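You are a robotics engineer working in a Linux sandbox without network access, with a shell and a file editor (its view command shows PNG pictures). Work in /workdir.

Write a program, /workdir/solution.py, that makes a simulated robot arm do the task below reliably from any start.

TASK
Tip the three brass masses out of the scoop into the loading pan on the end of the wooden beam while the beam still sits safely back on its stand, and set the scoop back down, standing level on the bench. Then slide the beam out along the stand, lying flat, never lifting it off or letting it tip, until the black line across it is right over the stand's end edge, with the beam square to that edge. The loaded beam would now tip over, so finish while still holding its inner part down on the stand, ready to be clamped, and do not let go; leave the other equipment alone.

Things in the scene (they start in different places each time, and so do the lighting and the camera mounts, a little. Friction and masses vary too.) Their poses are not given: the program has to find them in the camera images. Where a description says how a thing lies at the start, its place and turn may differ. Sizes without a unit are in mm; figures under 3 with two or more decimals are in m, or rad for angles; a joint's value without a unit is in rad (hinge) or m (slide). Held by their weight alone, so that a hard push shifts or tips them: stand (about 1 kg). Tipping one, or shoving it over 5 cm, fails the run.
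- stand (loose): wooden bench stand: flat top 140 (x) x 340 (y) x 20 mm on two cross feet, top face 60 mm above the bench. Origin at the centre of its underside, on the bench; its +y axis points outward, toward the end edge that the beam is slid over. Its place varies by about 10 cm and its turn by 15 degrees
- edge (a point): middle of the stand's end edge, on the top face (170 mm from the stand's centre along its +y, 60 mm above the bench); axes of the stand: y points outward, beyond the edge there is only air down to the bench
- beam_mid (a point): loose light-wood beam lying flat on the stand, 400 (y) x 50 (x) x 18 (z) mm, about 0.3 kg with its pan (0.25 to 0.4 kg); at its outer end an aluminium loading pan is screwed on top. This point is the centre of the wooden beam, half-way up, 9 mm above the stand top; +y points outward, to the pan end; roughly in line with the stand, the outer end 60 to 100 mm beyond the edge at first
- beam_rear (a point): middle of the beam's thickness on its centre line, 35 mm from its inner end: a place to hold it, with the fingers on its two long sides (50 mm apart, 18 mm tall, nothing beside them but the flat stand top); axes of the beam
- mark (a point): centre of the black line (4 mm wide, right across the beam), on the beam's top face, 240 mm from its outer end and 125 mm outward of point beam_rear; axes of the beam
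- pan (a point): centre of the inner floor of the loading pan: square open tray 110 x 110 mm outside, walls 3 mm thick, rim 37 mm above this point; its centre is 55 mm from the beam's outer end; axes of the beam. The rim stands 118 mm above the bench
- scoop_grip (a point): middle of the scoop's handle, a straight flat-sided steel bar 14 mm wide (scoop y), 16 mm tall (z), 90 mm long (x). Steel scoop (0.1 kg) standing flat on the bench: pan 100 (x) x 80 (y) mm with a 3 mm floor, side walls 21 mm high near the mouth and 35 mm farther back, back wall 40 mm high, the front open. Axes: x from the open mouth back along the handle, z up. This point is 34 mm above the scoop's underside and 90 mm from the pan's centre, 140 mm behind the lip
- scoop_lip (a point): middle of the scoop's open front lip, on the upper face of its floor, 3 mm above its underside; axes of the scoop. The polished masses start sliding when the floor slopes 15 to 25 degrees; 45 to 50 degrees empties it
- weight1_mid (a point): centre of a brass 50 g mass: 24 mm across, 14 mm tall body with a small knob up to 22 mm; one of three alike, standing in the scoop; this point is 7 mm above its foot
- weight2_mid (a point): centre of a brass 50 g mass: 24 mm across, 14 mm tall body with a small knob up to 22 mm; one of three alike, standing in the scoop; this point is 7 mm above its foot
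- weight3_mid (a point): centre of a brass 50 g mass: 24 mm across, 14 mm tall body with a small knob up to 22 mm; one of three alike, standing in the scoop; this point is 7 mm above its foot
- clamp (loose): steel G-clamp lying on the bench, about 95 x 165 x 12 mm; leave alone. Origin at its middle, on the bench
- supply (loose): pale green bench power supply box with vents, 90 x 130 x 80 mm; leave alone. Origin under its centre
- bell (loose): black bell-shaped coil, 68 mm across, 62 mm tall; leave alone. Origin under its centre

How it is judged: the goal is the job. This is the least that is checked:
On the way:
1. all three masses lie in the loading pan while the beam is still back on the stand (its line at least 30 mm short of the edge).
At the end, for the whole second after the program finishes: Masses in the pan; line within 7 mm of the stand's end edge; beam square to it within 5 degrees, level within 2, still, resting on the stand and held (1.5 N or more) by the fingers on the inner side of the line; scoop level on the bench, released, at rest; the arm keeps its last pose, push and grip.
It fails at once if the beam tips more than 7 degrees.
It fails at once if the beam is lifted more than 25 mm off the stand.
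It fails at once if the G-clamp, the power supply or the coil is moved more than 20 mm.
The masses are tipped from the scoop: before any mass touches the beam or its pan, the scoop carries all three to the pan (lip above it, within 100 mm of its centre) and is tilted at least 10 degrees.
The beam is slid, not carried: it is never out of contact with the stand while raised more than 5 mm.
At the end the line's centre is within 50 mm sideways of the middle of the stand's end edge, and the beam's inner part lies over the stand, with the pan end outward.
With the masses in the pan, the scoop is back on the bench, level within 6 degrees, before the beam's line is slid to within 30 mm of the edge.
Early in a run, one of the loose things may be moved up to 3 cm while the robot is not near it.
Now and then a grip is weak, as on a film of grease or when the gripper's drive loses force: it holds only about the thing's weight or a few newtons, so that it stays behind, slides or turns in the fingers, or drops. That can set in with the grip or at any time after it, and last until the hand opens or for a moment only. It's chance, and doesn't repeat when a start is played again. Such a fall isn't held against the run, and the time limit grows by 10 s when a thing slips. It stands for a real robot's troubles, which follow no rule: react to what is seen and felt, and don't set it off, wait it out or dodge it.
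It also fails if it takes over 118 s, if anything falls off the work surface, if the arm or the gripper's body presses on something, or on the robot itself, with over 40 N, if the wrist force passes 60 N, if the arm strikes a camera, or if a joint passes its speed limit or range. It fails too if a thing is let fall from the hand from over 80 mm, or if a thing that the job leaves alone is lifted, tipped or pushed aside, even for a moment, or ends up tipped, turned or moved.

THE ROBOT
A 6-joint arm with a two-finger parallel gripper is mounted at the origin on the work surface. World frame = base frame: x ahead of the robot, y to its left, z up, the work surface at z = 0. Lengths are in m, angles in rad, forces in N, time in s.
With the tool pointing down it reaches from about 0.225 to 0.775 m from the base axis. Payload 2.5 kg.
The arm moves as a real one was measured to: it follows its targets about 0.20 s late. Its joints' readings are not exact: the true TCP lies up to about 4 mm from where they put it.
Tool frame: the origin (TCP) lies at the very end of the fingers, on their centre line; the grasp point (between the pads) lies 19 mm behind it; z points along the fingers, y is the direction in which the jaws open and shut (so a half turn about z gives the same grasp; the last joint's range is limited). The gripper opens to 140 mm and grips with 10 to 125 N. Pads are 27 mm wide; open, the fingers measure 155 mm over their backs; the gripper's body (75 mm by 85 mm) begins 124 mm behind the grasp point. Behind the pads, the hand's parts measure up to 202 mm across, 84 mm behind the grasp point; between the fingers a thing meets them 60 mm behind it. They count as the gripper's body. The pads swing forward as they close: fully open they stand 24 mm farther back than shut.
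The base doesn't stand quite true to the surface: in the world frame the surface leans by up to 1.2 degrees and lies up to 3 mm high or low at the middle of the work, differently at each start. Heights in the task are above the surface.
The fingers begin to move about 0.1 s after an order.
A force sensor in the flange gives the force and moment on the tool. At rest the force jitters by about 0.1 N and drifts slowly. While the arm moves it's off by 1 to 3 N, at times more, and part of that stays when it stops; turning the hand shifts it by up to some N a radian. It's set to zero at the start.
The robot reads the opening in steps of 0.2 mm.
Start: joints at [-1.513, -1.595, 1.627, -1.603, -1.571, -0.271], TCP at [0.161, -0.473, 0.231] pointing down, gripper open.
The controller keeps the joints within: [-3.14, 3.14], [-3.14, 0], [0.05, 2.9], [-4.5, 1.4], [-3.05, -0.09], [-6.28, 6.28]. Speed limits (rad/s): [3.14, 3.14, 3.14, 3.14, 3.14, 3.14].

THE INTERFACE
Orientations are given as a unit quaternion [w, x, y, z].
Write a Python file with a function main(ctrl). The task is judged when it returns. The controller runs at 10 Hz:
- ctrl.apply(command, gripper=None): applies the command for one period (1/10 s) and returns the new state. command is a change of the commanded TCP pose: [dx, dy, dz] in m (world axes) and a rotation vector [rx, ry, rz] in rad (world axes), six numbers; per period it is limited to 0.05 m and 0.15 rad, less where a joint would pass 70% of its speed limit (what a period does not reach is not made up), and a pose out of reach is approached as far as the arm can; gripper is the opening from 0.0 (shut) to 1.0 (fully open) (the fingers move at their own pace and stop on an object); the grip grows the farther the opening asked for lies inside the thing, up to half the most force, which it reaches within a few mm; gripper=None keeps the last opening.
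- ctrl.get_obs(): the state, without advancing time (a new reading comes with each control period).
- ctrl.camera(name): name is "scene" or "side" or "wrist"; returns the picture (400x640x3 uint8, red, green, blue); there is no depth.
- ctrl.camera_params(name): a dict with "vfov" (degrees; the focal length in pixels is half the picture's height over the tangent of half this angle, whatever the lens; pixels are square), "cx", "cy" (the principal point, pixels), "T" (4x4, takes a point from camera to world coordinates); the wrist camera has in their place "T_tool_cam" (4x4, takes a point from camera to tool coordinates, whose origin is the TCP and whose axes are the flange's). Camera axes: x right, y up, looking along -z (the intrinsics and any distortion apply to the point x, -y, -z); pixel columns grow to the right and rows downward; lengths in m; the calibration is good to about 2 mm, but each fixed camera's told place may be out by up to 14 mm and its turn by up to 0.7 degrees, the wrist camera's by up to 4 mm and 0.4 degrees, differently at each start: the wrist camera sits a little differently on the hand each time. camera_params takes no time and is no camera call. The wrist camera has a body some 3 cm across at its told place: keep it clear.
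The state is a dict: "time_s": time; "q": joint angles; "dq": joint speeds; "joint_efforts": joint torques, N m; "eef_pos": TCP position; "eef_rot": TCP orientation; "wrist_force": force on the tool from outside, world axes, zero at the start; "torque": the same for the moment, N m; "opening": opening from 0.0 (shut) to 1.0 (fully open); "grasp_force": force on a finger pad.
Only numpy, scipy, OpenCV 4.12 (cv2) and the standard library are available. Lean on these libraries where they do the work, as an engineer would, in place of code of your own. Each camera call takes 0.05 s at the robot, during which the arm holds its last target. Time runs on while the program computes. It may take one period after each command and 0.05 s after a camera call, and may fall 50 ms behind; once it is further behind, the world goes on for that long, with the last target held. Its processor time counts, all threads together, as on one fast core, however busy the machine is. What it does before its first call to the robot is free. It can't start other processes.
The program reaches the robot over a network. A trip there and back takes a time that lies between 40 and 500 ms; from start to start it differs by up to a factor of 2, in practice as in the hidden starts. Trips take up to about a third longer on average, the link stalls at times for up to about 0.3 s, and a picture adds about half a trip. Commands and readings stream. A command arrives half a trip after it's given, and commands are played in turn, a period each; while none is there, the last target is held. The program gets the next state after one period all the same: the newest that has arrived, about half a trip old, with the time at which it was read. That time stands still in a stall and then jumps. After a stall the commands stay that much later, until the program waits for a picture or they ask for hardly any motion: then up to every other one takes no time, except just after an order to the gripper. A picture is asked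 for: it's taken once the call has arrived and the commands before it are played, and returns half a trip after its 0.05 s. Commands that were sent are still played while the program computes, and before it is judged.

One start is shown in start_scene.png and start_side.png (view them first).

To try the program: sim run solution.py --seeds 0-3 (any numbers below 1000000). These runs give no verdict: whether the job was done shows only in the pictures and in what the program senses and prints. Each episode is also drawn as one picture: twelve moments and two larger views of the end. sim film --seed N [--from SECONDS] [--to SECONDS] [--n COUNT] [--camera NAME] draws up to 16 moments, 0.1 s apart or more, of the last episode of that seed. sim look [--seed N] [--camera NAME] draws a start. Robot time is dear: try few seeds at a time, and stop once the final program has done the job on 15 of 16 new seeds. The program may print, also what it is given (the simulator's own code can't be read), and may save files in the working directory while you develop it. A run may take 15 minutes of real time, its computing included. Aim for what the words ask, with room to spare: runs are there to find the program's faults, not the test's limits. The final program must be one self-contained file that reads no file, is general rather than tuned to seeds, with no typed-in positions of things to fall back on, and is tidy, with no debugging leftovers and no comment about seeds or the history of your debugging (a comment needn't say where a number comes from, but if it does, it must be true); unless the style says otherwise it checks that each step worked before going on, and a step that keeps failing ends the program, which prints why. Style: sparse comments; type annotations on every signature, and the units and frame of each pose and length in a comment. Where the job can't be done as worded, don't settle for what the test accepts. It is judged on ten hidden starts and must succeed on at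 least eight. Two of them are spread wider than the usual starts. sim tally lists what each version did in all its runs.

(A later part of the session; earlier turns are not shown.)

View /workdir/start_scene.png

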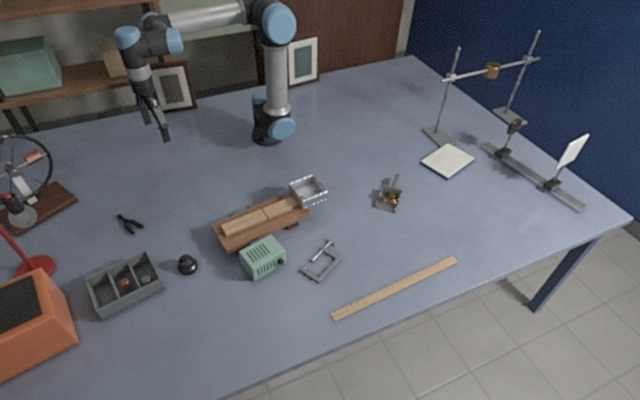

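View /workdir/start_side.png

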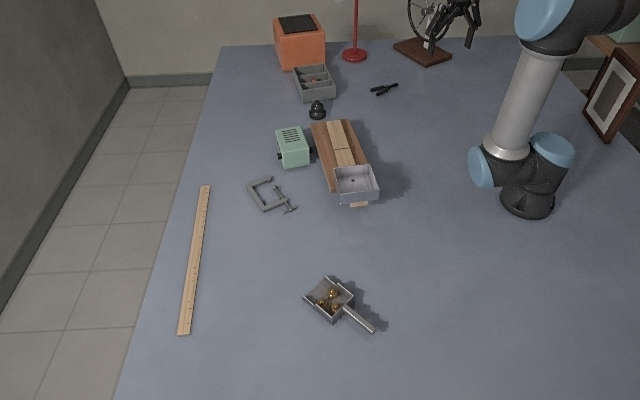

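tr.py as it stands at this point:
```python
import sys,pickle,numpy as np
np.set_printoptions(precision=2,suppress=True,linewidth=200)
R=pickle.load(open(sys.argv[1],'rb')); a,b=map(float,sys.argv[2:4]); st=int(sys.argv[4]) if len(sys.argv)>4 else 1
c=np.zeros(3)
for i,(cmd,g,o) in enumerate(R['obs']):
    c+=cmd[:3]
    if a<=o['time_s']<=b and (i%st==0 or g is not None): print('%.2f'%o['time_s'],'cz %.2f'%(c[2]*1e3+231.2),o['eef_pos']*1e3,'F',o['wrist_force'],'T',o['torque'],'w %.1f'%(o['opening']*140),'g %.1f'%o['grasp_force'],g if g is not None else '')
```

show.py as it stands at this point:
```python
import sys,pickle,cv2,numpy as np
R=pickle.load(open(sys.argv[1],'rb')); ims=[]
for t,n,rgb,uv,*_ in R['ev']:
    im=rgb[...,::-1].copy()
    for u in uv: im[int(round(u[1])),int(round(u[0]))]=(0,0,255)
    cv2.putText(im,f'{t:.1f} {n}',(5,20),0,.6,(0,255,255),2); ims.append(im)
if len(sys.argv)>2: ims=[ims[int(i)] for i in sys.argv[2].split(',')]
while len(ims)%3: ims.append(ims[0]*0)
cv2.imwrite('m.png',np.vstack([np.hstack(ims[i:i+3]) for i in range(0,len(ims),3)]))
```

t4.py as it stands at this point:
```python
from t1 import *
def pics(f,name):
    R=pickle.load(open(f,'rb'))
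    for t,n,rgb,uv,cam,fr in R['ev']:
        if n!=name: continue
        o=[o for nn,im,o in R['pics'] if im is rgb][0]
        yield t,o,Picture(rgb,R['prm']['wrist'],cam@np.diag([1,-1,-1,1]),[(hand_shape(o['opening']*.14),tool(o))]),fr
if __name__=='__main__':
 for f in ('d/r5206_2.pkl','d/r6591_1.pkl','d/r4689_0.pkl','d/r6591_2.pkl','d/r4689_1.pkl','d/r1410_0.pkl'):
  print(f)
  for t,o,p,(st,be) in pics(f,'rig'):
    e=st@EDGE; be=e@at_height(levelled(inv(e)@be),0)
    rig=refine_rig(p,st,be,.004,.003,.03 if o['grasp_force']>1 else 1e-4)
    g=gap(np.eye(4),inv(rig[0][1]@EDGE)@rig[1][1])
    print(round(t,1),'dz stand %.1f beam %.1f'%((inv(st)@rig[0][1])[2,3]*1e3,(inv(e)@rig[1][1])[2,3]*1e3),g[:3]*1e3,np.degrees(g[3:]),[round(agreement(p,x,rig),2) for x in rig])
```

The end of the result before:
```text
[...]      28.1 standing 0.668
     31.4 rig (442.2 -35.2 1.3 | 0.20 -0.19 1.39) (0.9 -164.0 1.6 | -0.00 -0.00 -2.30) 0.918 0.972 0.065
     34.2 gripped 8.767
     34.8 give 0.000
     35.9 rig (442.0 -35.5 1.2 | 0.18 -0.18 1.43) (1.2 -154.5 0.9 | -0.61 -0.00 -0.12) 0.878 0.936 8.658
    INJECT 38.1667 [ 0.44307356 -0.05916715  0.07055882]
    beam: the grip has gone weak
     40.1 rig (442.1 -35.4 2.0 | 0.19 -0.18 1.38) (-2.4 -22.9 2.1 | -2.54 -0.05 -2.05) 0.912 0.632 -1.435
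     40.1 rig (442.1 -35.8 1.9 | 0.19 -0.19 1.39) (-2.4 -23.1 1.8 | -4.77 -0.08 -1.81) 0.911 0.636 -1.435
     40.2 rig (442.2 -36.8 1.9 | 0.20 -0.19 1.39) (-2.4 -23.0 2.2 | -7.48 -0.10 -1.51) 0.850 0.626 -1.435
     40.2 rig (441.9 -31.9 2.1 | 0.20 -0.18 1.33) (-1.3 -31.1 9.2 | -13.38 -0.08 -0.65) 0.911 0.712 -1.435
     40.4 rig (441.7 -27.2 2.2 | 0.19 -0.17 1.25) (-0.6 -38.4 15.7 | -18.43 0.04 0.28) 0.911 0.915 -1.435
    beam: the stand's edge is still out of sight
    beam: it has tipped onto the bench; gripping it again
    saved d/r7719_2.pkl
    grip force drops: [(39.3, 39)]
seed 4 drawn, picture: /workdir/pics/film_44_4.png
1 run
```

```bash
cd /workdir; python3 tr.py d/r2308_2.pkl 76 82 2; echo; python3 tr.py d/r7719_2.pkl 38 44; python3 show.py d/r2308_2.pkl 5,6,7,8,9,14,22
```

View /workdir/m.png

View /workdir/pics/film_44_4.png

```text
76.03 cz 67.53 [569.89 -65.53  67.22] F [-5.97 -4.26  1.28] T [-0.41  0.16  0.1 ] w 46.6 g 63.2 
76.22 cz 67.69 [569.52 -56.72  67.35] F [-5.81 -3.86  1.84] T [-0.42  0.18  0.09] w 46.6 g 63.2 
76.47 cz 67.86 [569.1  -44.7   67.61] F [-5.71 -3.66  1.56] T [-0.44  0.18  0.08] w 46.6 g 63.3 
76.62 cz 67.97 [568.8  -37.07  67.75] F [-5.98 -3.51  2.25] T [-0.47  0.19  0.09] w 46.6 g 63.3 
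76.87 cz 67.38 [568.35 -25.47  68.01] F [-6.13 -4.16  2.86] T [-0.5   0.2   0.09] w 46.6 g 63.3 
77.07 cz 67.38 [568.01 -16.7   68.15] F [-5.89 -2.57  1.99] T [-0.11  0.12  0.07] w 49.2 g 19.8 
77.27 cz 67.38 [567.59 -11.72  67.92] F [-5.41 -2.71  0.28] T [-0.18  0.15  0.1 ] w 49.2 g 19.4 
78.15 cz 66.31 [567.65 -10.38  67.57] F [-5.89 -3.39  1.72] T [-0.36  0.17  0.09] w 49.2 g 19.4 
78.35 cz 65.24 [567.64 -10.4   67.52] F [-5.85 -3.49  1.58] T [-0.34  0.19  0.1 ] w 49.2 g 19.4 
78.54 cz 64.16 [567.67 -10.28  67.09] F [-5.88 -2.69  1.96] T [-0.08  0.2   0.09] w 49.2 g 19.4 
78.70 cz 63.09 [567.7  -10.31  66.33] F [-5.88 -2.34  1.81] T [-0.02  0.2   0.09] w 49.2 g 19.4 
78.92 cz 62.02 [567.73 -10.28  65.31] F [-6.52 -2.19  4.28] T [0.1  0.39 0.18] w 47.2 g 68.0 
79.15 cz 60.95 [567.78 -10.27  64.07] F [-7.21 -2.24  4.01] T [0.14 0.42 0.2 ] w 47.2 g 68.0 
79.34 cz 59.88 [567.77 -10.27  63.04] F [-6.92 -1.87  3.95] T [0.18 0.44 0.2 ] w 47.2 g 68.0 
79.55 cz 62.79 [568.04 -10.34  62.66] F [-11.41  -0.32  18.83] T [0.55 2.09 0.1 ] w 47.2 g 77.7 
79.72 cz 62.79 [568.52 -10.51  62.49] F [-13.26   0.74  29.87] T [0.66 2.9  0.11] w 47.2 g 84.8 
79.95 cz 62.79 [568.75 -10.58  62.7 ] F [-7.89  0.17 17.68] T [0.22 1.13 0.01] w 47.2 g 78.8 
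80.12 cz 62.79 [568.53 -10.47  63.01] F [-3.01 -2.75  2.79] T [-0.56 -0.74 -0.05] w 47.2 g 69.4 
80.35 cz 62.86 [568.21 -10.44  63.05] F [-4.59 -2.84  2.17] T [-0.39 -0.29 -0.07] w 47.2 g 67.9 
80.55 cz 62.80 [568.23 -10.42  63.08] F [-4.37 -2.64  2.32] T [-0.37 -0.29 -0.08] w 47.2 g 67.8 
80.75 cz 62.66 [568.18 -10.41  63.06] F [-4.17 -2.43  2.22] T [-0.36 -0.31 -0.09] w 47.2 g 67.8 
80.92 cz 62.50 [568.16 -10.86  63.06] F [-5.57 -0.26  2.16] T [0.36 0.04 0.05] w 47.2 g 68.0 
81.14 cz 62.35 [568.41 -15.47  63.  ] F [-5.79 -0.24  2.69] T [0.5  0.17 0.1 ] w 47.2 g 68.1 
81.35 cz 62.20 [568.98 -24.24  62.87] F [-6.27 -0.06  2.92] T [0.6  0.2  0.09] w 47.2 g 68.0 
81.54 cz 62.06 [569.57 -33.38  62.71] F [-6.03 -0.08  3.15] T [0.7  0.21 0.09] w 47.2 g 67.9 
81.75 cz 61.92 [570.24 -43.38  62.6 ] F [-5.94 -0.36  4.01] T [0.83 0.22 0.1 ] w 47.2 g 67.9 
81.95 cz 61.80 [570.87 -53.1   62.48] F [-6.16 -0.1   4.05] T [0.93 0.24 0.09] w 47.2 g 67.9 

38.07 cz 70.47 [443.22 -64.05  70.55] F [8.17 1.82 0.46] T [-0.34 -0.26  0.09] w 46.8 g 62.0 
38.17 cz 70.48 [443.07 -59.17  70.56] F [7.73 2.06 0.5 ] T [-0.36 -0.26  0.1 ] w 46.8 g 62.0 
38.27 cz 70.49 [442.91 -53.78  70.57] F [7.95 2.45 0.7 ] T [-0.38 -0.27  0.1 ] w 46.8 g 62.0 0.36903571428571424
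38.39 cz 70.49 [442.74 -47.99  70.57] F [8.1  1.98 0.66] T [-0.38 -0.26  0.09] w 46.8 g 62.0 
38.48 cz 70.50 [442.64 -43.42  70.61] F [7.79 2.4  0.92] T [-0.4  -0.25  0.1 ] w 46.8 g 62.0 
38.57 cz 70.51 [442.48 -39.28  70.59] F [8.12 2.02 0.9 ] T [-0.41 -0.25  0.1 ] w 46.8 g 62.0 0.21428571428571427
38.68 cz 70.52 [442.29 -33.48  70.59] F [7.67 1.83 0.94] T [-0.42 -0.24  0.1 ] w 46.8 g 62.1 
38.78 cz 70.53 [442.06 -28.31  70.51] F [ 7.98  4.07 -0.77] T [ 0.16 -0.23  0.1 ] w 51.5 g 0.0 
38.83 cz 70.53 [441.98 -25.77  70.51] F [ 7.59  3.52 -0.25] T [ 0.11 -0.23  0.09] w 51.7 g 0.0 
38.95 cz 70.53 [441.78 -19.95  70.47] F [ 7.87  3.41 -0.15] T [ 0.12 -0.24  0.09] w 51.7 g 0.0 
39.08 cz 70.53 [441.59 -13.79  70.5 ] F [ 8.23  2.34 -0.91] T [-0.11 -0.27  0.09] w 49.4 g 61.9 
39.18 cz 70.53 [441.34  -8.31  70.42] F [ 7.73  3.42 -0.93] T [ 0.04 -0.27  0.08] w 49.4 g 62.2 
39.28 cz 70.53 [441.22  -3.45  70.46] F [ 7.77  3.42 -1.59] T [-0.05 -0.22  0.08] w 49.6 g 38.6 
39.38 cz 70.53 [441.07   0.04  70.47] F [ 7.85  2.8  -0.82] T [-0.03 -0.21  0.09] w 49.7 g 23.0 
39.48 cz 70.53 [441.01   1.58  70.45] F [ 8.2   3.03 -1.27] T [-0.08 -0.22  0.1 ] w 49.7 g 22.7 
40.44 cz 70.53 [440.96   2.53  70.46] F [ 8.18  2.85 -1.17] T [-0.13 -0.19  0.12] w 49.7 g 22.7 0.4714285714285714
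40.57 cz 70.53 [440.96   2.53  70.44] F [ 8.06  2.97 -1.12] T [-0.13 -0.2   0.11] w 49.7 g 22.7 
40.64 cz 70.53 [440.96   2.54  70.44] F [ 7.97  2.8  -1.15] T [-0.12 -0.2   0.12] w 49.7 g 22.7 
40.77 cz 70.53 [440.95   2.52  70.44] F [ 8.12  2.85 -1.21] T [-0.12 -0.2   0.1 ] w 49.7 g 22.7 
40.86 cz 70.53 [441.04   2.61  70.52] F [ 7.9   3.59 -0.05] T [ 0.12 -0.24  0.09] w 65.7 g 0.0 
40.95 cz 70.53 [441.02   2.61  70.53] F [ 8.02  3.63 -0.21] T [ 0.12 -0.25  0.1 ] w 66.1 g 0.0 0.21428571428571427
41.07 cz 70.53 [441.06   2.61  70.55] F [ 8.24  3.74 -0.11] T [ 0.12 -0.25  0.1 ] w 66.1 g 0.0 
41.13 cz 70.53 [441.04   2.58  70.51] F [ 8.23  3.55 -0.18] T [ 0.13 -0.25  0.1 ] w 66.1 g 0.0 
41.25 cz 70.53 [441.06   2.57  70.53] F [8.14 3.71 0.1 ] T [ 0.12 -0.26  0.1 ] w 66.1 g 0.0 
41.34 cz 70.53 [441.02   2.61  70.5 ] F [8.   3.89 0.51] T [ 0.12 -0.27  0.1 ] w 49.9 g 2.5 
41.45 cz 70.53 [441.07   2.67  70.56] F [7.84 4.26 1.2 ] T [ 0.33 -0.14  0.14] w 49.2 g 61.7 
41.56 cz 70.53 [441.07   2.69  70.57] F [7.93 4.13 1.15] T [ 0.32 -0.12  0.13] w 49.2 g 61.7 
41.66 cz 70.53 [441.09   2.67  70.57] F [7.96 4.06 1.35] T [ 0.32 -0.14  0.12] w 49.2 g 61.7 
41.76 cz 69.84 [441.1    2.66  70.6 ] F [7.54 4.14 1.29] T [ 0.33 -0.13  0.13] w 49.2 g 61.7 
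41.86 cz 69.16 [441.09   2.66  70.57] F [7.75 4.2  1.04] T [ 0.32 -0.13  0.14] w 49.2 g 61.7 
41.96 cz 68.47 [441.07   2.65  70.61] F [7.6  4.2  1.23] T [ 0.31 -0.13  0.13] w 49.2 g 61.7 
42.05 cz 67.78 [441.09   2.68  70.56] F [7.65 4.2  1.36] T [ 0.34 -0.11  0.14] w 49.2 g 61.7 
42.15 cz 67.10 [441.1    2.69  70.35] F [7.28 4.15 2.63] T [0.28 0.02 0.2 ] w 49.2 g 61.8 
42.27 cz 66.41 [441.15   2.69  69.82] F [7.36 3.57 2.93] T [0.13 0.04 0.2 ] w 49.2 g 61.8 
42.35 cz 65.73 [441.13   2.71  69.36] F [7.6  3.79 3.22] T [ 0.16 -0.02  0.19] w 49.2 g 61.8 
42.44 cz 65.04 [441.18   2.76  68.84] F [7.55 3.84 2.76] T [ 0.13 -0.07  0.17] w 49.2 g 61.8 
42.55 cz 64.35 [441.21   2.79  68.15] F [7.77 3.84 2.97] T [ 0.12 -0.1   0.15] w 49.2 g 61.8 
42.66 cz 63.67 [441.2    2.88  67.4 ] F [7.6  3.44 3.23] T [ 0.08 -0.11  0.14] w 49.2 g 61.8 
42.75 cz 62.98 [441.19   2.96  66.75] F [8.07 3.61 3.04] T [ 0.09 -0.14  0.12] w 49.2 g 61.8 
42.85 cz 62.30 [441.2    3.    66.09] F [8.23 3.59 3.25] T [ 0.07 -0.15  0.13] w 49.2 g 61.8 
42.96 cz 61.61 [441.27   3.06  65.59] F [ 3.5   5.68 16.66] T [0.51 1.76 0.24] w 49.2 g 67.8 
43.04 cz 65.60 [441.4    3.03  65.47] F [-0.46  6.92 28.87] T [0.81 3.59 0.21] w 49.2 g 71.8
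```

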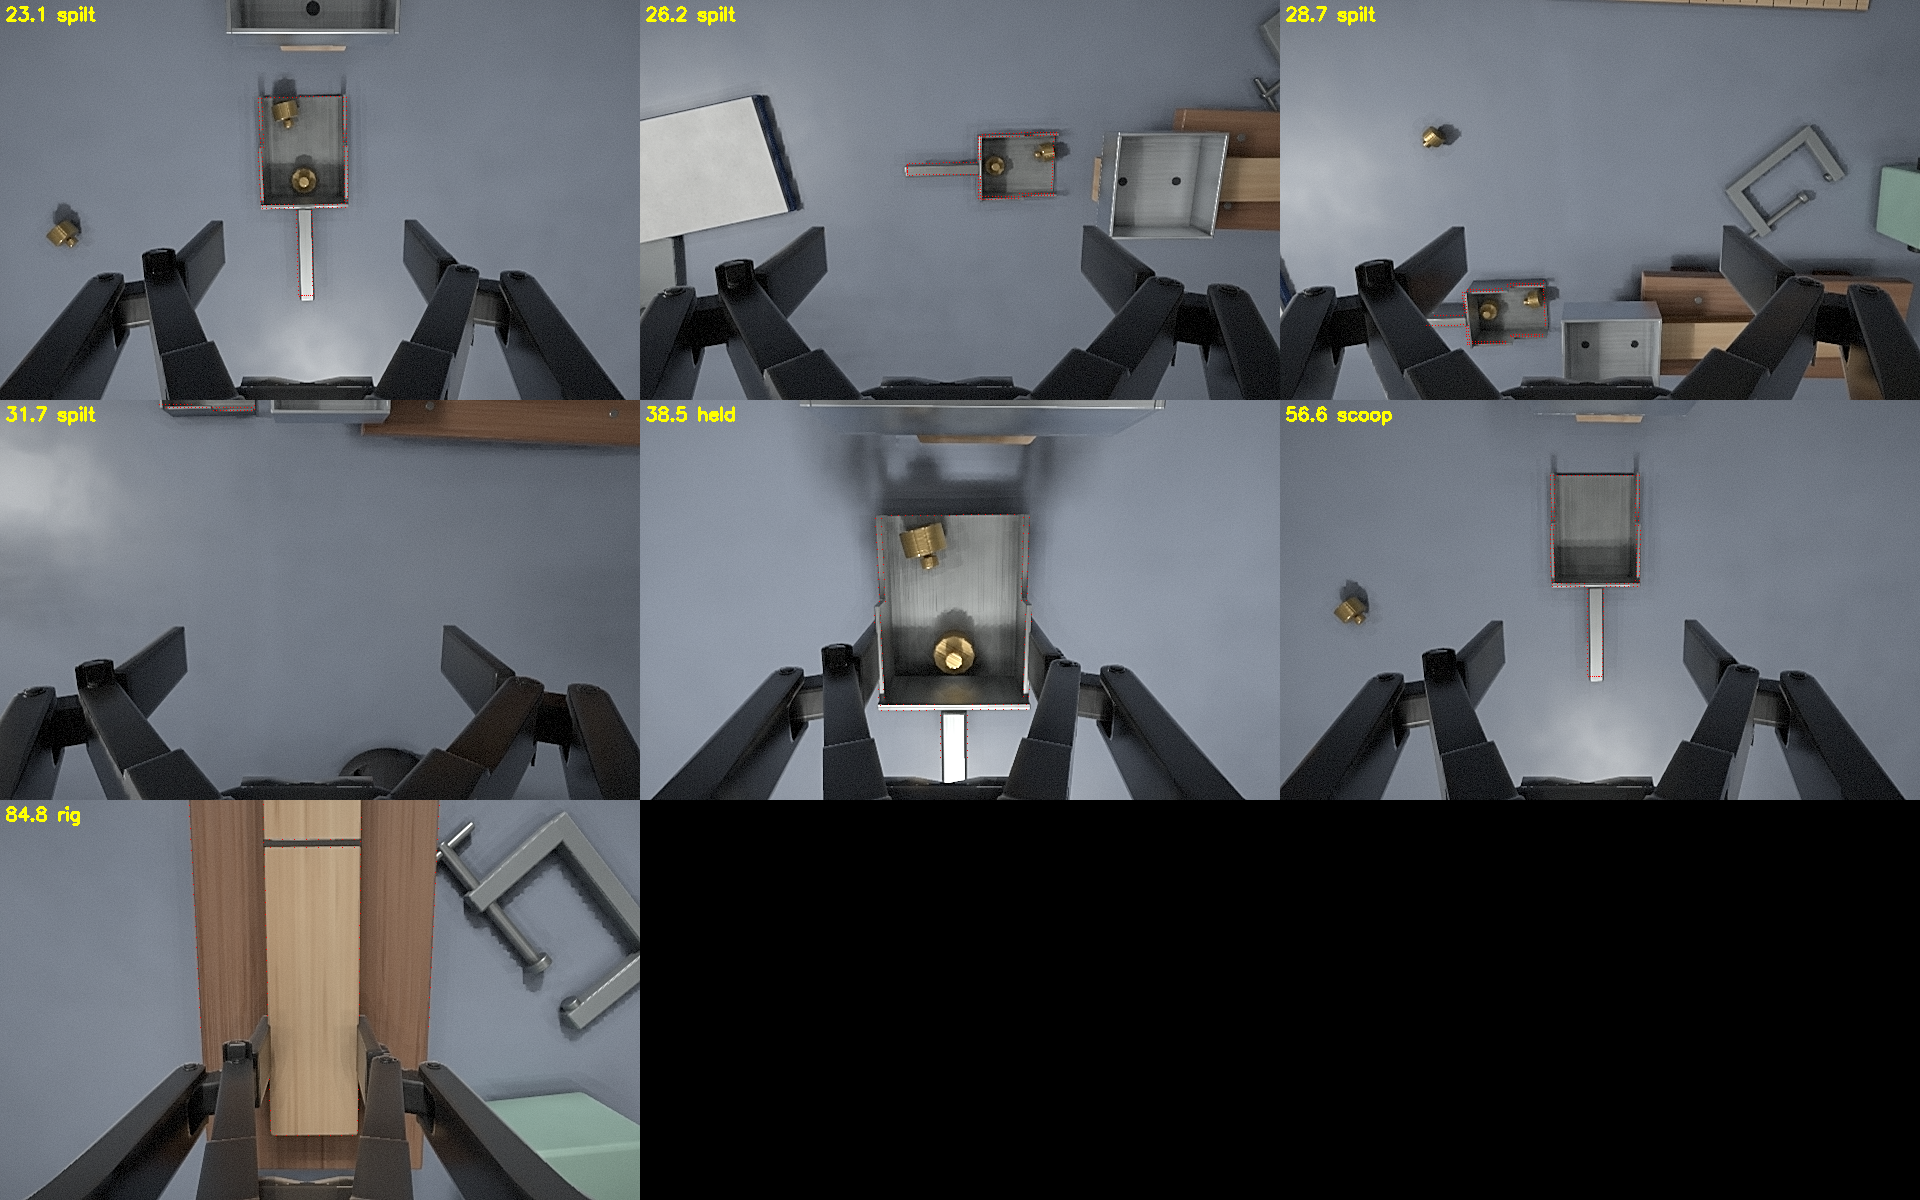

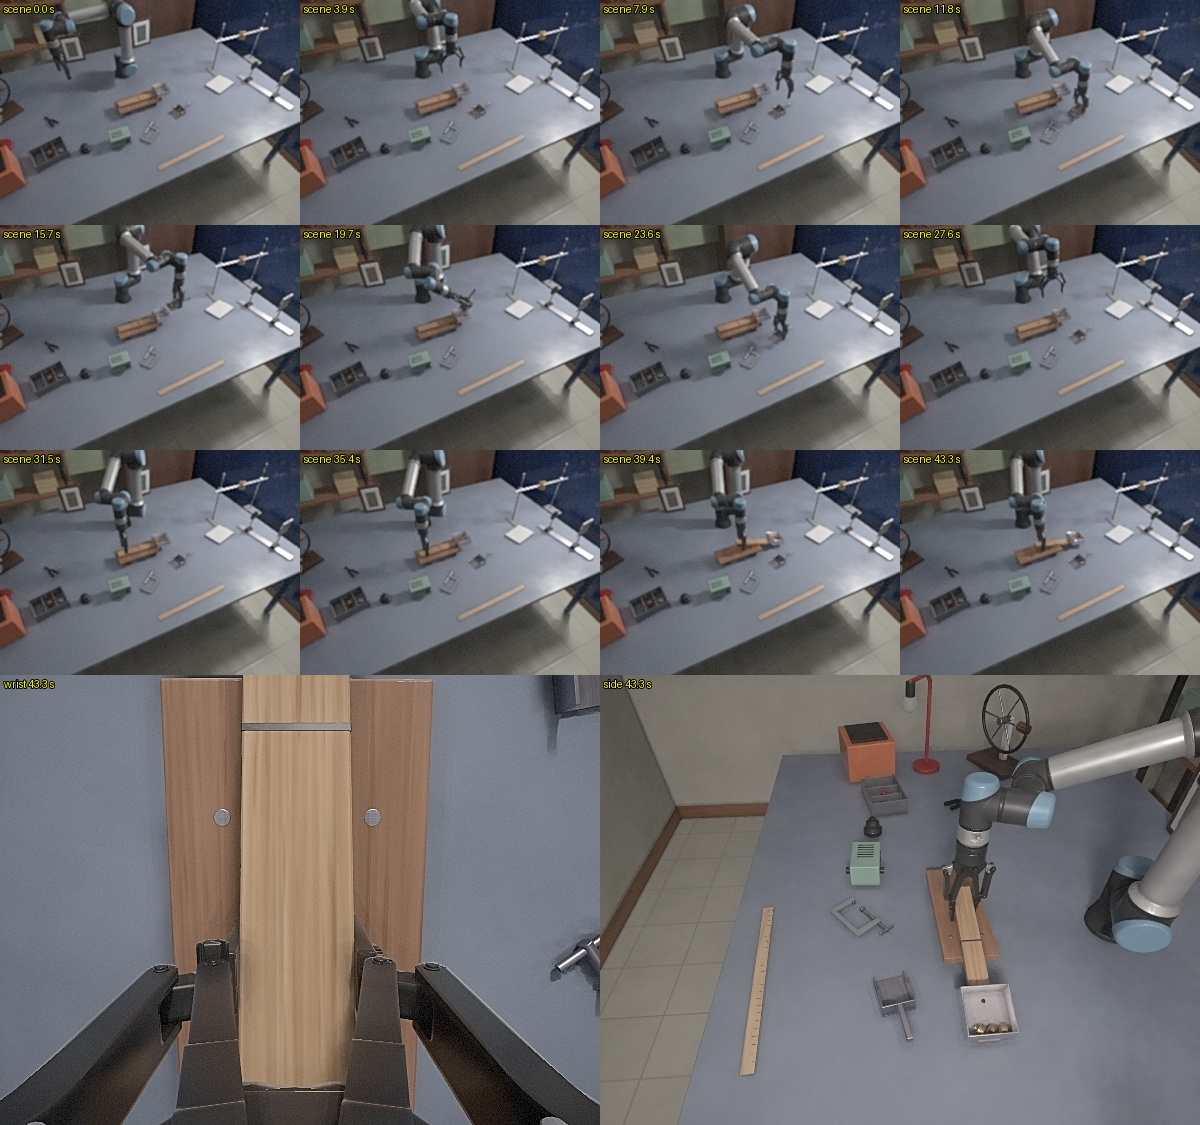

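```bash
cd /workdir; cat > t5.py <<'E'
from t4 import *
for f in sorted(glob.glob('d/r*.pkl')):
  for t,o,p,fr in pics(f,'scoop'):
    sc=fr[0]
    g=np.array([(x,s*y,0.006) for x in np.arange(0,.041,.002) for y in np.arange(.05,.07,.002) for s in (-1,1)])
    w=cv2.blur(p.warmth,(3,3)); P=carry(sc,g); P=P[p.sees(P,[(SCOOP,sc)])]; uv=p.pixels(P)
    v=map_coordinates(w,(uv[:,1],uv[:,0]),order=1); med=np.median(w[:220])
    print(f,round(t),round(med,3),np.percentile(v-med,[50,90,97]),len(v)); break
R=pickle.load(open('d/r2308_2.pkl','rb'))
e=R['ev'][8]; p=Picture(e[2],R['prm']['wrist'],np.eye(4))
ims=[np.clip((Picture(R['ev'][k][2],R['prm']['wrist'],np.eye(4)).warmth+.15)*900,0,255).astype('u1') for k in (5,8,7,22)]
cv2.imwrite('m.png',np.vstack([np.hstack(ims[:2]),np.hstack(ims[2:])]))
E
python3 t5.py
```

View /workdir/m.png

```text
d/r1410_0.pkl 7 -0.087 [0.0012 0.0055 0.0077] 462
d/r2308_0.pkl 8 -0.096 [0.0008 0.004  0.0046] 462
d/r2308_1.pkl 8 -0.096 [0.0009 0.0032 0.0043] 462
d/r2308_2.pkl 8 -0.096 [0.0009 0.0032 0.0043] 462
d/r3051_0.pkl 8 -0.079 [-0.006  -0.0013  0.0007] 462
d/r4689_1.pkl 9 -0.094 [-0.0014  0.0021  0.0029] 462
d/r5206_0.pkl 8 -0.09 [0.0006 0.0024 0.0034] 462
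d/r5206_1.pkl 8 -0.09 [0.0008 0.0023 0.0032] 462
d/r6110_0.pkl 8 -0.086 [0.0007 0.0022 0.003 ] 462
d/r6591_0.pkl 10 -0.063 [-0.0143  0.033   0.0481] 462
d/r6591_2.pkl 9 -0.063 [-0.0144  0.0361  0.0472] 462
d/r7719_0.pkl 7 -0.091 [-0.0002  0.0016  0.0026] 462
d/r7719_1.pkl 7 -0.091 [-0.0007  0.001   0.0024] 462
d/r7719_2.pkl 7 -0.091 [-0.0004  0.0014  0.0024] 462
```

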